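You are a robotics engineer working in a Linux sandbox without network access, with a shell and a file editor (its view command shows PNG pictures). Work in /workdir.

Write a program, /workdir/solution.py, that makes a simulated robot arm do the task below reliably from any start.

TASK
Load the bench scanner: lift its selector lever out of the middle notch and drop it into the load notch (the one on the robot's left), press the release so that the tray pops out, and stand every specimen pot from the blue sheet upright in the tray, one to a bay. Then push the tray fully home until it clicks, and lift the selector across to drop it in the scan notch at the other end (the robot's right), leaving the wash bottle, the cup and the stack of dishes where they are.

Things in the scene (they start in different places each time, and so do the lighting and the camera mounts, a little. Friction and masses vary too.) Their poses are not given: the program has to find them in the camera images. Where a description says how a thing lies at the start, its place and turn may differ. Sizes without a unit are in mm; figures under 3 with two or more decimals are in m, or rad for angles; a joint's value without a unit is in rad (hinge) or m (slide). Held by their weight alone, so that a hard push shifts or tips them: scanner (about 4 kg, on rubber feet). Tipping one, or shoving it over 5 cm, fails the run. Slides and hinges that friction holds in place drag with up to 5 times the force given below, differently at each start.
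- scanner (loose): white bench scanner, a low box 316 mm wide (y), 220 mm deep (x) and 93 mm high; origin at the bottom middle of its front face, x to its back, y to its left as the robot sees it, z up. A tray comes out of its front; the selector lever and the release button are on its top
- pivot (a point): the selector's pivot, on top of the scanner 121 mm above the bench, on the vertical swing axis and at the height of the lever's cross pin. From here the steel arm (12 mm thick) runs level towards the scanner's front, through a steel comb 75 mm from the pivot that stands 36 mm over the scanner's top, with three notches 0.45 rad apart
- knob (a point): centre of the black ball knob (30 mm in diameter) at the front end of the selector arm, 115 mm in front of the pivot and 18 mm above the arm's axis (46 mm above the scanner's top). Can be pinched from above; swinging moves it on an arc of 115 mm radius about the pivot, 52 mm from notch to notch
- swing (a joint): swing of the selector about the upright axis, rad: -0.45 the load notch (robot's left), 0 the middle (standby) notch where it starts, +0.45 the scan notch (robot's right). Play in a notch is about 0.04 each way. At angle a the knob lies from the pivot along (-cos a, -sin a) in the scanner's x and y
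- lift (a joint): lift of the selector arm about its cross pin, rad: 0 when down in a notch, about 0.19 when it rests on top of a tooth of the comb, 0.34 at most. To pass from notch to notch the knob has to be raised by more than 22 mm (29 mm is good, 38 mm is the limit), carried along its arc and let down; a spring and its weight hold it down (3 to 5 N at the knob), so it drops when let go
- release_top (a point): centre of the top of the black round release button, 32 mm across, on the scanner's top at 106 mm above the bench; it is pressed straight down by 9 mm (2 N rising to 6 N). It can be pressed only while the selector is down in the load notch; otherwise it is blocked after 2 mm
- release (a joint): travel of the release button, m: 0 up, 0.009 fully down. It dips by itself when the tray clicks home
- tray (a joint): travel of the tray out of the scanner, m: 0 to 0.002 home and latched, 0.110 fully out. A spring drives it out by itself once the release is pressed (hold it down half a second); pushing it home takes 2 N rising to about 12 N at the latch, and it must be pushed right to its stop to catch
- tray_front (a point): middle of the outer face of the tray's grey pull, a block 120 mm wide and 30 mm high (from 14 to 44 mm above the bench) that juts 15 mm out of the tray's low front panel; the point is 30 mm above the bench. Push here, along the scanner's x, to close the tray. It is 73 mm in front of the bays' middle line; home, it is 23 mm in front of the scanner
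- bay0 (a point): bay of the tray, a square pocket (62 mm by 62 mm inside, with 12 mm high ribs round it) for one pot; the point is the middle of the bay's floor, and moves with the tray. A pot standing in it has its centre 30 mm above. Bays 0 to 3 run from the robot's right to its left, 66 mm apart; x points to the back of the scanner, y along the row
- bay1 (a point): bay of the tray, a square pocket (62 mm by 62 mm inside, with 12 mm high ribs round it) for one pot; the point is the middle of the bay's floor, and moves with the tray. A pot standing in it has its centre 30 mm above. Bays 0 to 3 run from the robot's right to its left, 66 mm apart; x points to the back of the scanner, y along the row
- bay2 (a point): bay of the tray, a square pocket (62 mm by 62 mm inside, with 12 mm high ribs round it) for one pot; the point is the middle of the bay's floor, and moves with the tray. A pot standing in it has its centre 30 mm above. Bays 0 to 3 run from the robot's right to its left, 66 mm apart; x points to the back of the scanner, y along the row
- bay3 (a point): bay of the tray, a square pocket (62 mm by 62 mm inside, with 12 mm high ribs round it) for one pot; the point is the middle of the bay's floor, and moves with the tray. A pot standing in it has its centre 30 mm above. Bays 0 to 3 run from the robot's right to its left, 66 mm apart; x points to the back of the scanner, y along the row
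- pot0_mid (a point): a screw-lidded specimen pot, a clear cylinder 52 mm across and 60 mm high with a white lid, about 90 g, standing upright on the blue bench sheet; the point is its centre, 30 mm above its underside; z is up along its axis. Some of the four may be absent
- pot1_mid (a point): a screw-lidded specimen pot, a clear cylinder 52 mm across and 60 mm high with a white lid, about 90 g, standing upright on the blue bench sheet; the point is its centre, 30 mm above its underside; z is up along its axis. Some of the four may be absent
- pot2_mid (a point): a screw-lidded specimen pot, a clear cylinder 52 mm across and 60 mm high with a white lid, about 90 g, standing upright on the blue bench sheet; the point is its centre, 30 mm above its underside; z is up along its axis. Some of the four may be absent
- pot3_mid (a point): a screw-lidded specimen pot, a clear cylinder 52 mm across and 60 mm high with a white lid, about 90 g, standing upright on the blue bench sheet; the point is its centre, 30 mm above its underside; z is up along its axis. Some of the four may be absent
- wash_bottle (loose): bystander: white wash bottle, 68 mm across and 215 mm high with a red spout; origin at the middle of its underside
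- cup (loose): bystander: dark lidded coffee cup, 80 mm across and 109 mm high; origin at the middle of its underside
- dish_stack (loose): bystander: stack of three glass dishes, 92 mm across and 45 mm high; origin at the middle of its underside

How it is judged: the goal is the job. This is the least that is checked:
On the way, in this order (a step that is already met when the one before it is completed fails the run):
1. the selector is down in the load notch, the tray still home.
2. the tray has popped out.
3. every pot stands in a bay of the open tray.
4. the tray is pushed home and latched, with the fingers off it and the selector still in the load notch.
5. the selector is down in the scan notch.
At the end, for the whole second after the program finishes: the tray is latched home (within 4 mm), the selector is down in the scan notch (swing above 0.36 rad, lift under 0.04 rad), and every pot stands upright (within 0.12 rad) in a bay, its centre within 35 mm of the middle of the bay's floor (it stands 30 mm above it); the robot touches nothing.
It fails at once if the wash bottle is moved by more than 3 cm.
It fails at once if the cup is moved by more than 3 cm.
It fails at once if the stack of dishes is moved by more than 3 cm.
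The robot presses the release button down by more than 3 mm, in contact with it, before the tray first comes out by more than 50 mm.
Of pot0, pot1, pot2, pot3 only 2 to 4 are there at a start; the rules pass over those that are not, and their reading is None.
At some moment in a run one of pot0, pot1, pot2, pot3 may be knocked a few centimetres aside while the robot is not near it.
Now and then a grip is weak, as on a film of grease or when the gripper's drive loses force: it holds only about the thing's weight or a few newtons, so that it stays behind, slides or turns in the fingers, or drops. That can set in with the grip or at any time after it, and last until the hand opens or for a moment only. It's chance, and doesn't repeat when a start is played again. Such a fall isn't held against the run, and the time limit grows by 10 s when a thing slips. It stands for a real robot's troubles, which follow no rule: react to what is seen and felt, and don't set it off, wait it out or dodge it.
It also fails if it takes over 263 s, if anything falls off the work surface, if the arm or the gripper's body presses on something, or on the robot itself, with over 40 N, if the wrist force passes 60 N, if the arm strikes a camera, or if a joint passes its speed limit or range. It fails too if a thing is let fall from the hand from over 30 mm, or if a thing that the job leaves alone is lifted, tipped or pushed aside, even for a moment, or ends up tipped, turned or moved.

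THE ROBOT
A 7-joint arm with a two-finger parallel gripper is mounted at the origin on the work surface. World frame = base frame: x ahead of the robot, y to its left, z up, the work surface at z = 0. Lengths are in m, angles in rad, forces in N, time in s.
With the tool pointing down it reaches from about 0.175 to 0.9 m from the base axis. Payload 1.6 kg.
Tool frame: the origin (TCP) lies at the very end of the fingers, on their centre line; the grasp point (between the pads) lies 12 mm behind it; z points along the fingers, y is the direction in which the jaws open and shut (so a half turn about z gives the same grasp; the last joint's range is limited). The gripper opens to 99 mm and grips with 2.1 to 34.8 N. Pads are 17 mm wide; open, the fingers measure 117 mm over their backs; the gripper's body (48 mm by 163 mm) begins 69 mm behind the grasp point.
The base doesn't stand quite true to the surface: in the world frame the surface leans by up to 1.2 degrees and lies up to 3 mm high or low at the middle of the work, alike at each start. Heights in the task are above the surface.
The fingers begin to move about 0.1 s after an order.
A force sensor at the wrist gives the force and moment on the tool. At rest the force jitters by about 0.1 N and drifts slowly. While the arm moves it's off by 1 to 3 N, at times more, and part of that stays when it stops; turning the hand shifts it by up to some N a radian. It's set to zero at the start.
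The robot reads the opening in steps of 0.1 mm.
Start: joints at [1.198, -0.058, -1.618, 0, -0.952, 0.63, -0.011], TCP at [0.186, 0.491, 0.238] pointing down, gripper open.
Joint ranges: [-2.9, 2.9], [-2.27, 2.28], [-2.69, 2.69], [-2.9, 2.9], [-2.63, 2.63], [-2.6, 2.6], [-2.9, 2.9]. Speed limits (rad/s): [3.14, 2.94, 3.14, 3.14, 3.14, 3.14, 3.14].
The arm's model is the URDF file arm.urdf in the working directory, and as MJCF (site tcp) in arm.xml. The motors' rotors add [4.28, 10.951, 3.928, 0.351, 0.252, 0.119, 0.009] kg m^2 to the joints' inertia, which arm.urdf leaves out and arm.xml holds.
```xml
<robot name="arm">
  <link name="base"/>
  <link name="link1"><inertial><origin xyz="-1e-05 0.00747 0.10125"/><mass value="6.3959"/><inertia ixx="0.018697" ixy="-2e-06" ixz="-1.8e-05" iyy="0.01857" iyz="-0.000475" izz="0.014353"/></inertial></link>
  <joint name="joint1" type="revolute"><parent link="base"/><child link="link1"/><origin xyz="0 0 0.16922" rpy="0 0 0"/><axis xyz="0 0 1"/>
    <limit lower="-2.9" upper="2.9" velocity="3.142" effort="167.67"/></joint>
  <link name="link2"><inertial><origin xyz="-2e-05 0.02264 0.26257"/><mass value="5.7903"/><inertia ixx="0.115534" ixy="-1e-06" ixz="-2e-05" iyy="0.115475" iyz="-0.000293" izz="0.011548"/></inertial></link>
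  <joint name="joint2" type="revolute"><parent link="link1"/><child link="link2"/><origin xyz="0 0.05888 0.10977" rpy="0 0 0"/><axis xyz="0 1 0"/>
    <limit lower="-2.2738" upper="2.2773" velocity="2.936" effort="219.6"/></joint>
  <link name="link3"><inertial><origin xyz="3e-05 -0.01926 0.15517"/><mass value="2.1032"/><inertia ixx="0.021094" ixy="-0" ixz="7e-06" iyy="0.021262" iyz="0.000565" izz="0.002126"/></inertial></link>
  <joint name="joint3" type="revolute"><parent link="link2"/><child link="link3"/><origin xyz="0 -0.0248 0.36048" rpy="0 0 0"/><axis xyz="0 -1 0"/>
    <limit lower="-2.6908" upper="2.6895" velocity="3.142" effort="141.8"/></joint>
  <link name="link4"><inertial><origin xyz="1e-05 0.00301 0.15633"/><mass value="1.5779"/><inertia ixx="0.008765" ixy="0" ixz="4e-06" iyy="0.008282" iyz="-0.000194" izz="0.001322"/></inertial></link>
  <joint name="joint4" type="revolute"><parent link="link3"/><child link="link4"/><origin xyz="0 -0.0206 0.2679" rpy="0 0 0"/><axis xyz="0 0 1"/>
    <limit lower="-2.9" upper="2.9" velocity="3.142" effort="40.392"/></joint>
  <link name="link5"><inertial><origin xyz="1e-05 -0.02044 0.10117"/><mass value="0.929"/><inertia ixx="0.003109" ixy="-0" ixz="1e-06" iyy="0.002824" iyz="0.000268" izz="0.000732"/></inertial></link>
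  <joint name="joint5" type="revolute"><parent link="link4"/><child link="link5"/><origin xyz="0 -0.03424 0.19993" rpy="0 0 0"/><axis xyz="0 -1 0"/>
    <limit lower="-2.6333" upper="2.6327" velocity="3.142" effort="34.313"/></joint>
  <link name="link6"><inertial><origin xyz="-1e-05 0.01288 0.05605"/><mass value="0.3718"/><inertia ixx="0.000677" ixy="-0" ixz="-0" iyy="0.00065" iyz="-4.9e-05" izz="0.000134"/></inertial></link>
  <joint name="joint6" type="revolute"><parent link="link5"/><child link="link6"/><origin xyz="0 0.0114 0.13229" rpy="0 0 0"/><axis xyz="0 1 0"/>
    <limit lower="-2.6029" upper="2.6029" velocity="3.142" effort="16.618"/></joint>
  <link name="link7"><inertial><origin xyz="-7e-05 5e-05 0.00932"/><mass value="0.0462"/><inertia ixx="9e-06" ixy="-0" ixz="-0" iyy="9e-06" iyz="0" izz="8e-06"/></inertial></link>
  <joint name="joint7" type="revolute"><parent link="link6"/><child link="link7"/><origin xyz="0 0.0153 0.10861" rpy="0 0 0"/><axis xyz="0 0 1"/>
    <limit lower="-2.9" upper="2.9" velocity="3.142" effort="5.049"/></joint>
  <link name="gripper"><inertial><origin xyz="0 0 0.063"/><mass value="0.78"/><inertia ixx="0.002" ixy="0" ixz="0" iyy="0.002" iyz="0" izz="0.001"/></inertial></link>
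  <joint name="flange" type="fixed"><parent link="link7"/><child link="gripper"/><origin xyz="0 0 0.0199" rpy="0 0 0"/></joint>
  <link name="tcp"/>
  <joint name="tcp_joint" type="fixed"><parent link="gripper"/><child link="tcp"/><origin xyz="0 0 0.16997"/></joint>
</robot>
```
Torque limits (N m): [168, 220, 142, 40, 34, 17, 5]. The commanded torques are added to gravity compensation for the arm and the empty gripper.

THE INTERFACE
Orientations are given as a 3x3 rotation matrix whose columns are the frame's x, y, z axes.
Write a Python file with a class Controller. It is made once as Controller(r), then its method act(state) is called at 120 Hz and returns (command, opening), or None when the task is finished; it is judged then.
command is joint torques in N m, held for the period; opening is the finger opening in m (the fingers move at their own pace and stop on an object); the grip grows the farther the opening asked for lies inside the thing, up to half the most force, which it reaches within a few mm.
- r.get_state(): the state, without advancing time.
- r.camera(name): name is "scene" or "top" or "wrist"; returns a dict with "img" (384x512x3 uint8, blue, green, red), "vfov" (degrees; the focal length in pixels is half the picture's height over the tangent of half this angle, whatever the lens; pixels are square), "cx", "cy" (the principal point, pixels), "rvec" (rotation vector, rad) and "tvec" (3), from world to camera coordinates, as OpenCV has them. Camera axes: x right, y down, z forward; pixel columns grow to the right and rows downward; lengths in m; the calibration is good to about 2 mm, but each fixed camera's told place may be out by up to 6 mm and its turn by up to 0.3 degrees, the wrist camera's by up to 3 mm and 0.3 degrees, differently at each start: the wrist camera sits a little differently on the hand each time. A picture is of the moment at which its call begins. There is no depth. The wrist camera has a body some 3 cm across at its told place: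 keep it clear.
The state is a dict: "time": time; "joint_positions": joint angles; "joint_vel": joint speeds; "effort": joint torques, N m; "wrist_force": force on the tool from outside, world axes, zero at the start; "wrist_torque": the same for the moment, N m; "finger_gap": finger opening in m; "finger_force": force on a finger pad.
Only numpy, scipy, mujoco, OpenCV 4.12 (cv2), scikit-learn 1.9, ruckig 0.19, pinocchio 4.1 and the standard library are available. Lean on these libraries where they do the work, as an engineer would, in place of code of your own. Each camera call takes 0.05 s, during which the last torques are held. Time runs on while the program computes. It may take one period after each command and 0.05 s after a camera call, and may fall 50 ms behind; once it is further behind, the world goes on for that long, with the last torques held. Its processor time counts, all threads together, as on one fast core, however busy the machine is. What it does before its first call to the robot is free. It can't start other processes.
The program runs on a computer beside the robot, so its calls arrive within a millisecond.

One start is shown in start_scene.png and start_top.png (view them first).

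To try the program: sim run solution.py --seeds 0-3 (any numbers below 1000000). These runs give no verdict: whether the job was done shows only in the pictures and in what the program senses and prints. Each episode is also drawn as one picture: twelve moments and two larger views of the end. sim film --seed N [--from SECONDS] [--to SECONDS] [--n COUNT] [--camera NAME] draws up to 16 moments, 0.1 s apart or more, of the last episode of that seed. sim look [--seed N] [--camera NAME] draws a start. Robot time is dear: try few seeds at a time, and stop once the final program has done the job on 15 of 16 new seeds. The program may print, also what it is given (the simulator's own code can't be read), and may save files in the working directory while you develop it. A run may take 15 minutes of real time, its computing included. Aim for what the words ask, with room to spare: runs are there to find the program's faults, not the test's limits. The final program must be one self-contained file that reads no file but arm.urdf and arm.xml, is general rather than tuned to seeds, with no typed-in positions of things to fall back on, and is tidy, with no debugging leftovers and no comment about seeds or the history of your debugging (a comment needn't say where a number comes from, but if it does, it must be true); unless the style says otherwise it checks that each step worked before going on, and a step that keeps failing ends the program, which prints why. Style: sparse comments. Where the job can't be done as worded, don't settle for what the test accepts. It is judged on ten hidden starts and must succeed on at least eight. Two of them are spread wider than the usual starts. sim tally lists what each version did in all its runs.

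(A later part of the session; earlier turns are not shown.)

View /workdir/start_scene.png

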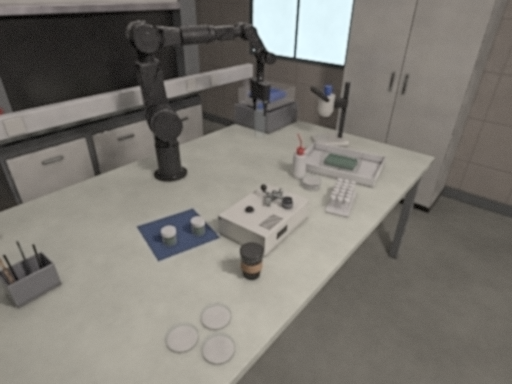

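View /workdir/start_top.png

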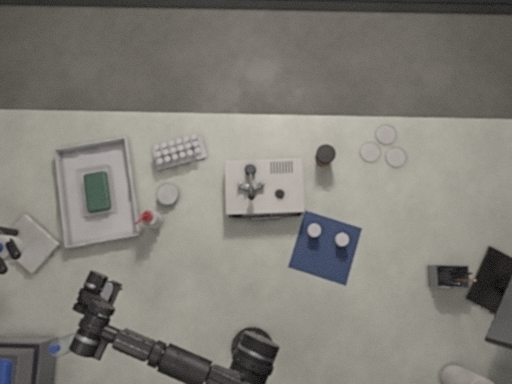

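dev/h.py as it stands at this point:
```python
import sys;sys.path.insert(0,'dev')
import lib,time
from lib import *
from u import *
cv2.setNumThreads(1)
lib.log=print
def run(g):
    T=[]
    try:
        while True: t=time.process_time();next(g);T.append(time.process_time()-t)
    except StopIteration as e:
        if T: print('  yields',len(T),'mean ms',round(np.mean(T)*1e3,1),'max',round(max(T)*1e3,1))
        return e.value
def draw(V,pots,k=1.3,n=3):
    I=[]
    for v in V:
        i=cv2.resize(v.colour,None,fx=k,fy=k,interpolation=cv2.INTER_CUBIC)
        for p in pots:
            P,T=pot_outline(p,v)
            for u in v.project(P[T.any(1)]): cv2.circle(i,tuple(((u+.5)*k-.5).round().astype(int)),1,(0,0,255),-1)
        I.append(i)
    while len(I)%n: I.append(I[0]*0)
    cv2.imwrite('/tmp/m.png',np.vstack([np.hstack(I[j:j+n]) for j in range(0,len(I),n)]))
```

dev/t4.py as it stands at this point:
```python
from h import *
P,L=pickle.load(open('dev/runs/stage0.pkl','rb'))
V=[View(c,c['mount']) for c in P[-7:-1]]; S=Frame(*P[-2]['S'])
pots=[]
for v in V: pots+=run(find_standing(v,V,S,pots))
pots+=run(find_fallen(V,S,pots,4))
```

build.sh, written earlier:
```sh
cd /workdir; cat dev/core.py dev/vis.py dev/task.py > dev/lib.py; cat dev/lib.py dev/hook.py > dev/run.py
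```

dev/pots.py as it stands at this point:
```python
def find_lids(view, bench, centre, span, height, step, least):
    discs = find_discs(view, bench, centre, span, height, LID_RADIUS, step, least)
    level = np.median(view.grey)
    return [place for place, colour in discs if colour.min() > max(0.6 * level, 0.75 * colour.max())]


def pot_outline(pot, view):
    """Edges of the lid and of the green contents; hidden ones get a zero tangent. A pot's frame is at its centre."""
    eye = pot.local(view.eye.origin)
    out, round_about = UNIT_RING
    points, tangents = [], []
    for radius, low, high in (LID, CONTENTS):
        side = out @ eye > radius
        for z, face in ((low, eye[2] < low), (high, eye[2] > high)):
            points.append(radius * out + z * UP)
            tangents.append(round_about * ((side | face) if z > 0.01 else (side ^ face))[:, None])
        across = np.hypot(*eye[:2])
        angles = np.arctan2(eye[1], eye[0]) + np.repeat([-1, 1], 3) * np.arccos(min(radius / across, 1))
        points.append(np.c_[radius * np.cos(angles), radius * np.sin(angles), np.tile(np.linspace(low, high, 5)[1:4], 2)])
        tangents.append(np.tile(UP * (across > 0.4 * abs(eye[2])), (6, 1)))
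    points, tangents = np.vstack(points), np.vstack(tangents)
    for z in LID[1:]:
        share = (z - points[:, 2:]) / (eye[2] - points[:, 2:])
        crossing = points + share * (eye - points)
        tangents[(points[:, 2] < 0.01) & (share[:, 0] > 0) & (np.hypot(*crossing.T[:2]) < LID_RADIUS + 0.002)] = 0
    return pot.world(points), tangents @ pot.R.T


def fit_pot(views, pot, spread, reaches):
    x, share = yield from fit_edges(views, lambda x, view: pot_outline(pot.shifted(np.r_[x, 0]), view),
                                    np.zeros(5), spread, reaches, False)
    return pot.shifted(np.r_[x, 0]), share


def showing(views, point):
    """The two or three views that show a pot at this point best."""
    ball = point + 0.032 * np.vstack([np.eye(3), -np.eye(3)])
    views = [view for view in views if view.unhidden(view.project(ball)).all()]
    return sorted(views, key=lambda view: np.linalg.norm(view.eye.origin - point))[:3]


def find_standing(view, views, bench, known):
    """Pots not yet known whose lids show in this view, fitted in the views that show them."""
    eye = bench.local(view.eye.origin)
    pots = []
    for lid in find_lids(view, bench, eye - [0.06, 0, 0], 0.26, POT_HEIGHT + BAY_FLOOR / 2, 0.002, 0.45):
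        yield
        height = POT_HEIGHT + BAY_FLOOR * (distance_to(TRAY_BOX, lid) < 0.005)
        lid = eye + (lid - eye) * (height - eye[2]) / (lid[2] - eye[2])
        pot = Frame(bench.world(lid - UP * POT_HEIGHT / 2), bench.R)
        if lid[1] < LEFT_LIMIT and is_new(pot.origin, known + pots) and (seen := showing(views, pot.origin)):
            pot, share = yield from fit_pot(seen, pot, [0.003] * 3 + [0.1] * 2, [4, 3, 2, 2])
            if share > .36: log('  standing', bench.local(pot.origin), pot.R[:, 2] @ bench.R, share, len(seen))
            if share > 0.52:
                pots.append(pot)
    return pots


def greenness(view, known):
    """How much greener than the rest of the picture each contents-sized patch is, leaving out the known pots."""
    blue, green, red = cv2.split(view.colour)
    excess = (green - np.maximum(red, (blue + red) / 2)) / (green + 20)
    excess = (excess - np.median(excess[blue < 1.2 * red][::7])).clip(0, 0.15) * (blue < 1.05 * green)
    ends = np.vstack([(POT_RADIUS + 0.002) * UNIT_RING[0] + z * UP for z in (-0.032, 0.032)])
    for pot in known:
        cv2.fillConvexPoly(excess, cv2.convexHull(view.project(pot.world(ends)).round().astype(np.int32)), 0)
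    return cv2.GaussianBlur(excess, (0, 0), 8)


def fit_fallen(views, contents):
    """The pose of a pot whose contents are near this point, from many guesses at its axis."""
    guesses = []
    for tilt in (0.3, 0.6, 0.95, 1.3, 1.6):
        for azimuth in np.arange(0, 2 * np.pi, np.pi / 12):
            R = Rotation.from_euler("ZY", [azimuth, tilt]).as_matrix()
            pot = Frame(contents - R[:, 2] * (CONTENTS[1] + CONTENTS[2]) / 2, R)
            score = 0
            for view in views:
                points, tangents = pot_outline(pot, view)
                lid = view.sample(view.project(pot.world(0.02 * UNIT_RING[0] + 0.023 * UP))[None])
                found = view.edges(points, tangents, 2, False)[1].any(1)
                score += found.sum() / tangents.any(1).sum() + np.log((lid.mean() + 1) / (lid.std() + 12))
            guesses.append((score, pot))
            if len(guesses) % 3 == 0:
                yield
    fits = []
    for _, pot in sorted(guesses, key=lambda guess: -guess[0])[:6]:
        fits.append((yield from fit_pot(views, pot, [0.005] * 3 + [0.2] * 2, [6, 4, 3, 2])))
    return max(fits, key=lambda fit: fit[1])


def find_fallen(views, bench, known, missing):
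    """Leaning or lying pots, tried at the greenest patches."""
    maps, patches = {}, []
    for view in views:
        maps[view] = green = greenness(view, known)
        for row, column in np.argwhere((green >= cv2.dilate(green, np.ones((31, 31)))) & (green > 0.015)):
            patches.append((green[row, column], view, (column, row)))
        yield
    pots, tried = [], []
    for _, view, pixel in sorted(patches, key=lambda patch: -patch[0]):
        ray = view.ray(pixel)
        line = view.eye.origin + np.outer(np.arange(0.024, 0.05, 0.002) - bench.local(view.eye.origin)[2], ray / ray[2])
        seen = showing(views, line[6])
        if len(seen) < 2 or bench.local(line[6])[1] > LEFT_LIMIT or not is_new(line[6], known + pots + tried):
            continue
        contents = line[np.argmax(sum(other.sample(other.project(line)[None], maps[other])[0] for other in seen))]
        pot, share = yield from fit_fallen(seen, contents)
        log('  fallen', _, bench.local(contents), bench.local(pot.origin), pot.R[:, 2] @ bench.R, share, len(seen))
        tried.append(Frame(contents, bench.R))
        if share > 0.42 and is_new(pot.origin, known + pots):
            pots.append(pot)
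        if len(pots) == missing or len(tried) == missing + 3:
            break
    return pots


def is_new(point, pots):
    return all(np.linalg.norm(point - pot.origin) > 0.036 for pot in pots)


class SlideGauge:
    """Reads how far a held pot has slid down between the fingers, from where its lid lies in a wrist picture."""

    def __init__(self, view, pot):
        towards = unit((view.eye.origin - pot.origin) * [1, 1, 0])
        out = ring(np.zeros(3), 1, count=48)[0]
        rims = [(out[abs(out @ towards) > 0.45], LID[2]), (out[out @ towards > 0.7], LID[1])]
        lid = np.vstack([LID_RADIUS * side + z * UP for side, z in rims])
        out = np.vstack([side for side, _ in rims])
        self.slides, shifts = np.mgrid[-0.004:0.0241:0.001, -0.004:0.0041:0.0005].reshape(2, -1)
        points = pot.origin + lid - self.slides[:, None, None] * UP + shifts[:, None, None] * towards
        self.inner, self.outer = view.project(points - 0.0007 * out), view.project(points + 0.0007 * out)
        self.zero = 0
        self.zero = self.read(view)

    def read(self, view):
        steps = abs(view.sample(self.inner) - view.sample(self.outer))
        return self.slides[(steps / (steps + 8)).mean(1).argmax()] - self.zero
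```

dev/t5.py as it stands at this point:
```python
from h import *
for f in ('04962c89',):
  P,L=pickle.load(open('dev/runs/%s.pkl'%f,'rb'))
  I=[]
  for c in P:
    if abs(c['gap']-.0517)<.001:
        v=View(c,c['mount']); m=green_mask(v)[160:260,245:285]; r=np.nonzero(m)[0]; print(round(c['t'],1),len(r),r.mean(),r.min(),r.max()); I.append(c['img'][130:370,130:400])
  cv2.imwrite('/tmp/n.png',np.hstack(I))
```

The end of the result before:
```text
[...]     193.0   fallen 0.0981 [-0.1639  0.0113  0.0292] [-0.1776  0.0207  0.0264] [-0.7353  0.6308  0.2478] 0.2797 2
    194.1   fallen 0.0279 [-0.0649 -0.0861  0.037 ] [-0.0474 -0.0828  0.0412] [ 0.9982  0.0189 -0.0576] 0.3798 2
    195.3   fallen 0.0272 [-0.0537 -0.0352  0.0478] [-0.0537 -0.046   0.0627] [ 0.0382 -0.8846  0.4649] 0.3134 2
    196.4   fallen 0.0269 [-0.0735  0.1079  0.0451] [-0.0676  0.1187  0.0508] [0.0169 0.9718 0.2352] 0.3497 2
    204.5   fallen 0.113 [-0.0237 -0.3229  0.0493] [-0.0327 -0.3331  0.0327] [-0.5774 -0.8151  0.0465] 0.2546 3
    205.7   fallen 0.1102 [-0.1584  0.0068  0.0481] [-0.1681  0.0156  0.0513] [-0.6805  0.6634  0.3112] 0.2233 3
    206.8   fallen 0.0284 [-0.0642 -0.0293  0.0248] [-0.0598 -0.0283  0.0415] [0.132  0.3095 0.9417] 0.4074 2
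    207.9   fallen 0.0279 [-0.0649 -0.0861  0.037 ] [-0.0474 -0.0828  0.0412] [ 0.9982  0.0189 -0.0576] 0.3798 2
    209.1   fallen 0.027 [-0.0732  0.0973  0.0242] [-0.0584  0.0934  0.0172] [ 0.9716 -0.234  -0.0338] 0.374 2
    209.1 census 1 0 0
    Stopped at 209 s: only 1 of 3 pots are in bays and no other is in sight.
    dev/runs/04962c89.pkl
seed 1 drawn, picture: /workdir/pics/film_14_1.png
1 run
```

```bash
cd /workdir && cp dev/runs/04962c89.pkl dev/runs/stage1.pkl; cp dev/runs/04720836.pkl dev/runs/stage5.pkl; python - <<'E'
import sys;sys.path.insert(0,'dev')
from h import *
P,L=pickle.load(open('dev/runs/stage1.pkl','rb'))
I=[c['img'] for c in P if 53<c['t']<75]
print([round(c['t'],1) for c in P if 53<c['t']<75])
I=[I[i] for i in (0,1,3,4,-1)]
P,L=pickle.load(open('dev/runs/stage5.pkl','rb'))
I+=[c['img'] for c in P if 64.5<c['t']<65.5]
I=[cv2.resize(i,None,fx=1.3,fy=1.3,interpolation=cv2.INTER_CUBIC) for i in I]
cv2.imwrite('/tmp/m.png',np.vstack([np.hstack(I[j:j+3]) for j in (0,3)]))
E
```

View /tmp/m.png

```text
[55.9, 56.9, 59.5, 60.6, 61.4, 68.3, 69.5, 70.4, 71.4, 72.5, 73.4, 74.3]
```

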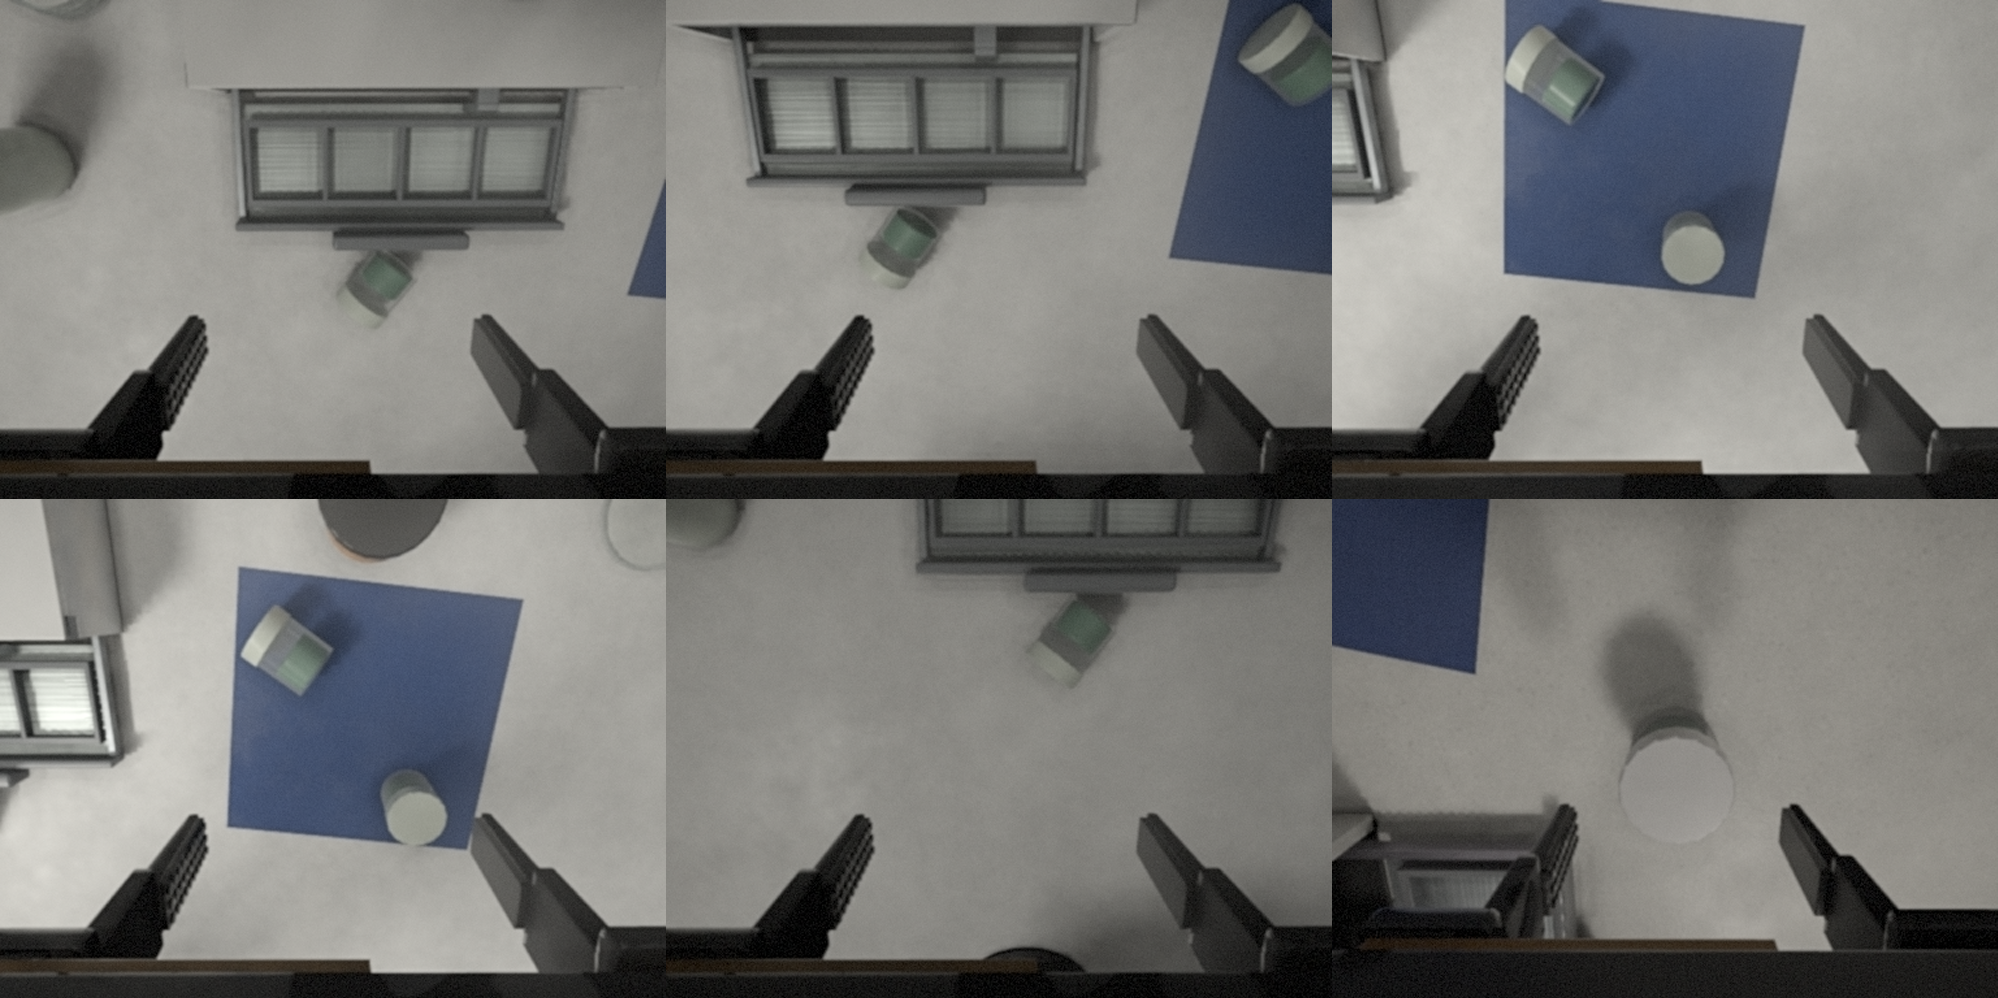

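```bash
cd /workdir && python - <<'E'
s=open('dev/pots.py').read()
a=s.index("def fit_fallen"); b=s.index("def find_fallen")
s=s[:a]+'''def fit_fallen(views, contents, tilts):
    """The pose of a pot whose contents are near this point, from many guesses at its axis."""
    def lid_contrast(pot):
        ratios = []
        for view in views:
            facing = POT_RADIUS * unit(pot.local(view.eye.origin) * [1, 1, 0])
            lid, glass = view.sample(view.project(pot.world(facing + np.outer([0.023, 0.007], UP)))[None])[0]
            ratios.append(np.clip(np.log((lid + 1) / (glass + 1)), -0.2, 0.2))
        return np.mean(ratios)

    guesses = []
    for tilt in tilts:
        for azimuth in np.arange(0, 2 * np.pi, np.pi / 12):
            R = Rotation.from_euler("ZY", [azimuth, tilt]).as_matrix()
            pot = Frame(contents - R[:, 2] * (CONTENTS[1] + CONTENTS[2]) / 2, R)
            outlines = [pot_outline(pot, view) for view in views]
            share = np.mean([view.edges(*edges, 3, False)[1].any(1).sum() / edges[1].any(1).sum()
                             for view, edges in zip(views, outlines)])
            guesses.append((share + lid_contrast(pot), pot))
            if len(guesses) % 2 == 0:
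                yield
    fits = []
    for _, pot in sorted(guesses, key=lambda guess: -guess[0])[:12]:
        fits.append((yield from fit_pot(views, pot, [0.005] * 3 + [0.2] * 2, [7, 5, 3, 2])))
    log('   fits', [round(f[1], 2) for f in fits])
    return max(fits, key=lambda fit: fit[1] + 0.5 * lid_contrast(fit[0]))


'''+s[b:]
a=s.index("        line = view.eye.origin + np.outer"); b=s.index("        log('  fallen'")
s=s[:a]+'''        eye = bench.local(view.eye.origin)
        in_tray = distance_to(TRAY_BOX, bench.local(view.eye.origin + ray * (0.03 - eye[2]) / ray[2])) < 0.02
        contents = view.eye.origin + ray * (POT_RADIUS + 0.015 * in_tray - eye[2]) / ray[2]
        seen = showing(views, contents)
        if view not in seen or bench.local(contents)[1] > LEFT_LIMIT or not is_new(contents, known + pots + tried):
            continue
        pot, share = yield from fit_fallen(seen, contents, (0.3, 0.6, 0.95, 1.3, 1.57) if in_tray else (0.3, 1.57))
'''+s[b:]
s=s.replace("maps, patches = {}, []","patches = []").replace("maps[view] = green =","green =").replace("green > 0.015","green > 0.045").replace("share > 0.42 and","share > 0.33 and").replace("missing + 3","missing + 2")
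open('dev/pots.py','w').write(s)
E
sh dev/build.sh; cat > dev/t4.py <<'E'
from h import *
for f,sl in (('stage0',lambda P:P[-7:-1]),('stage0',lambda P:P[-7:-4]),('stage0',lambda P:P[-5:-1]),('stage1',lambda P:[c for c in P if 53<c['t']<62]),('stage1',lambda P:[c for c in P if 53<c['t']<75])):
    P,L=pickle.load(open('dev/runs/%s.pkl'%f,'rb')); Q=sl(P)
    V=[View(c,c['mount']) for c in Q]; S=Frame(*Q[-1]['S'])
    pots=[]; print(f)
    for v in V: pots+=run(find_standing(v,V,S,pots))
    pots+=run(find_fallen(V,S,pots,4))
draw([V[i] for i in (0,1,3,4,-1,-2)],pots)
E
python dev/t4.py | grep -v "yields [0-9][0-9] "
```

View /tmp/m.png

```text
stage0
  standing [-0.0613  0.103   0.0421] [0.0282 0.0011 0.9996] 0.7142857142857143 3
   fits [np.float64(0.21), np.float64(0.22), np.float64(0.46), np.float64(0.2), np.float64(0.18), np.float64(0.23), np.float64(0.24), np.float64(0.49), np.float64(0.36), np.float64(0.35), np.float64(0.23), np.float64(0.24)]
  fallen 0.1054352 [-0.0691 -0.1058  0.041 ] [-0.0764 -0.0876  0.0468] [-0.3109  0.9082  0.2803] 0.49295774647887325 3
   fits [np.float64(0.7), np.float64(0.69), np.float64(0.29), np.float64(0.27), np.float64(0.2), np.float64(0.71), np.float64(0.28), np.float64(0.16), np.float64(0.27), np.float64(0.15), np.float64(0.21), np.float64(0.1)]
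  fallen 0.10206808 [-0.0792 -0.3042  0.0259] [-0.0932 -0.2955  0.0282] [-0.8325  0.5535 -0.0228] 0.7076923076923077 2
   fits [np.float64(0.66), np.float64(0.42), np.float64(0.26), np.float64(0.24), np.float64(0.2), np.float64(0.22), np.float64(0.17), np.float64(0.2), np.float64(0.64), np.float64(0.24), np.float64(0.14), np.float64(0.17)]
  fallen 0.099542916 [-0.0516  0.0536  0.0411] [-0.0571  0.0356  0.0449] [-0.0012 -0.9813  0.1927] 0.6564102564102564 3
  yields 726 mean ms 3.2 max 6.6
stage0
  standing [-0.0618  0.1031  0.0421] [ 0.0459 -0.0035  0.9989] 0.7529411764705882 2
   fits [np.float64(0.3), np.float64(0.26), np.float64(0.2), np.float64(0.58), np.float64(0.58), np.float64(0.21), np.float64(0.18), np.float64(0.19), np.float64(0.58), np.float64(0.18), np.float64(0.21), np.float64(0.23)]
  fallen 0.1054352 [-0.0691 -0.1058  0.041 ] [-0.0761 -0.0874  0.0464] [-0.3175  0.907   0.2767] 0.5833333333333334 3
   fits [np.float64(0.71), np.float64(0.72), np.float64(0.28), np.float64(0.32), np.float64(0.26), np.float64(0.14), np.float64(0.71), np.float64(0.3), np.float64(0.3), np.float64(0.24), np.float64(0.23), np.float64(0.18)]
  fallen 0.10170792 [-0.0802 -0.3044  0.026 ] [-0.0931 -0.2952  0.0294] [-0.8298  0.5576 -0.022 ] 0.7222222222222222 1
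   fits [np.float64(0.64), np.float64(0.67), np.float64(0.52), np.float64(0.28), np.float64(0.29), np.float64(0.64), np.float64(0.26), np.float64(0.23), np.float64(0.22), np.float64(0.23), np.float64(0.21), np.float64(0.22)]
  fallen 0.09875831 [-0.0564  0.0519  0.0409] [-0.0572  0.0357  0.0447] [ 0.0003 -0.9822  0.1878] 0.6693548387096774 2
  yields 723 mean ms 2.4 max 6.4
stage0
  standing [-0.0607  0.1025  0.0421] [0.0022 0.0185 0.9998] 0.5833333333333334 2
   fits [np.float64(0.7), np.float64(0.69), np.float64(0.29), np.float64(0.27), np.float64(0.2), np.float64(0.71), np.float64(0.28), np.float64(0.16), np.float64(0.27), np.float64(0.15), np.float64(0.21), np.float64(0.1)]
  fallen 0.10206808 [-0.0792 -0.3042  0.0259] [-0.0932 -0.2955  0.0282] [-0.8325  0.5535 -0.0228] 0.7076923076923077 2
   fits [np.float64(0.63), np.float64(0.44), np.float64(0.24), np.float64(0.24), np.float64(0.62), np.float64(0.18), np.float64(0.15), np.float64(0.16), np.float64(0.31), np.float64(0.2), np.float64(0.23), np.float64(0.2)]
  fallen 0.0995146 [-0.0516  0.0536  0.0411] [-0.0569  0.0353  0.0447] [-0.007  -0.9787  0.2051] 0.631578947368421 2
   fits [np.float64(0.52), np.float64(0.51), np.float64(0.23), np.float64(0.29), np.float64(0.17), np.float64(0.5), np.float64(0.24), np.float64(0.33), np.float64(0.23), np.float64(0.21), np.float64(0.28), np.float64(0.14)]
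  fallen 0.09762371 [-0.0702 -0.104   0.0408] [-0.0766 -0.0877  0.0468] [-0.3051  0.9127  0.2719] 0.5245098039215687 3
  yields 724 mean ms 2.7 max 6.5
stage1
  yields 102 mean ms 2.6 max 13.8
  standing [-0.1552 -0.4175  0.0311] [-0.0119 -0.0071  0.9999] 0.8175675675675675 3
  yields 1 mean ms 13.7 max 13.7
   fits [np.float64(0.33), np.float64(0.26), np.float64(0.45), np.float64(0.33), np.float64(0.28), np.float64(0.2), np.float64(0.19), np.float64(0.18), np.float64(0.32), np.float64(0.22), np.float64(0.45), np.float64(0.21)]
  fallen 0.09742584 [-0.165   0.0121  0.0252] [-0.1735  0.0183  0.0263] [-0.7957  0.6051  0.0258] 0.45454545454545453 2
   fits [np.float64(0.6), np.float64(0.19), np.float64(0.28), np.float64(0.21), np.float64(0.22), np.float64(0.21), np.float64(0.22), np.float64(0.22), np.float64(0.62), np.float64(0.49), np.float64(0.26), np.float64(0.15)]
  fallen 0.09052687 [-0.0194 -0.3165  0.0257] [-0.0146 -0.3066  0.0267] [0.5867 0.8096 0.0175] 0.6180555555555556 2
  yields 437 mean ms 2.5 max 5.4
stage1
  yields 102 mean ms 3.0 max 13.4
  standing [-0.1552 -0.4174  0.0311] [-0.0096 -0.0061  0.9999] 0.8403361344537815 3
  yields 1 mean ms 13.5 max 13.5
  yields 1 mean ms 13.8 max 13.8
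  yields 1 mean ms 13.2 max 13.2
  yields 1 mean ms 13.2 max 13.2
   fits [np.float64(0.52), np.float64(0.51), np.float64(0.2), np.float64(0.23), np.float64(0.19), np.float64(0.18), np.float64(0.27), np.float64(0.28), np.float64(0.15), np.float64(0.23), np.float64(0.18), np.float64(0.16)]
  fallen 0.101881035 [-0.1614  0.0131  0.0255] [-0.1728  0.0177  0.0275] [-0.7992  0.6008 -0.0156] 0.5233644859813084 3
   fits [np.float64(0.62), np.float64(0.25), np.float64(0.21), np.float64(0.2), np.float64(0.13), np.float64(0.58), np.float64(0.16), np.float64(0.18), np.float64(0.24), np.float64(0.21), np.float64(0.22), np.float64(0.24)]
  fallen 0.09052687 [-0.0194 -0.3165  0.0257] [-0.0151 -0.3071  0.0274] [ 0.5865  0.8097 -0.0215] 0.6157407407407407 3
  yields 444 mean ms 3.6 max 7.9
[ WARN:0@12.575] global loadsave.cpp:1063 imwrite_ Unsupported depth image for selected encoder is fallbacked to CV_8U.
```

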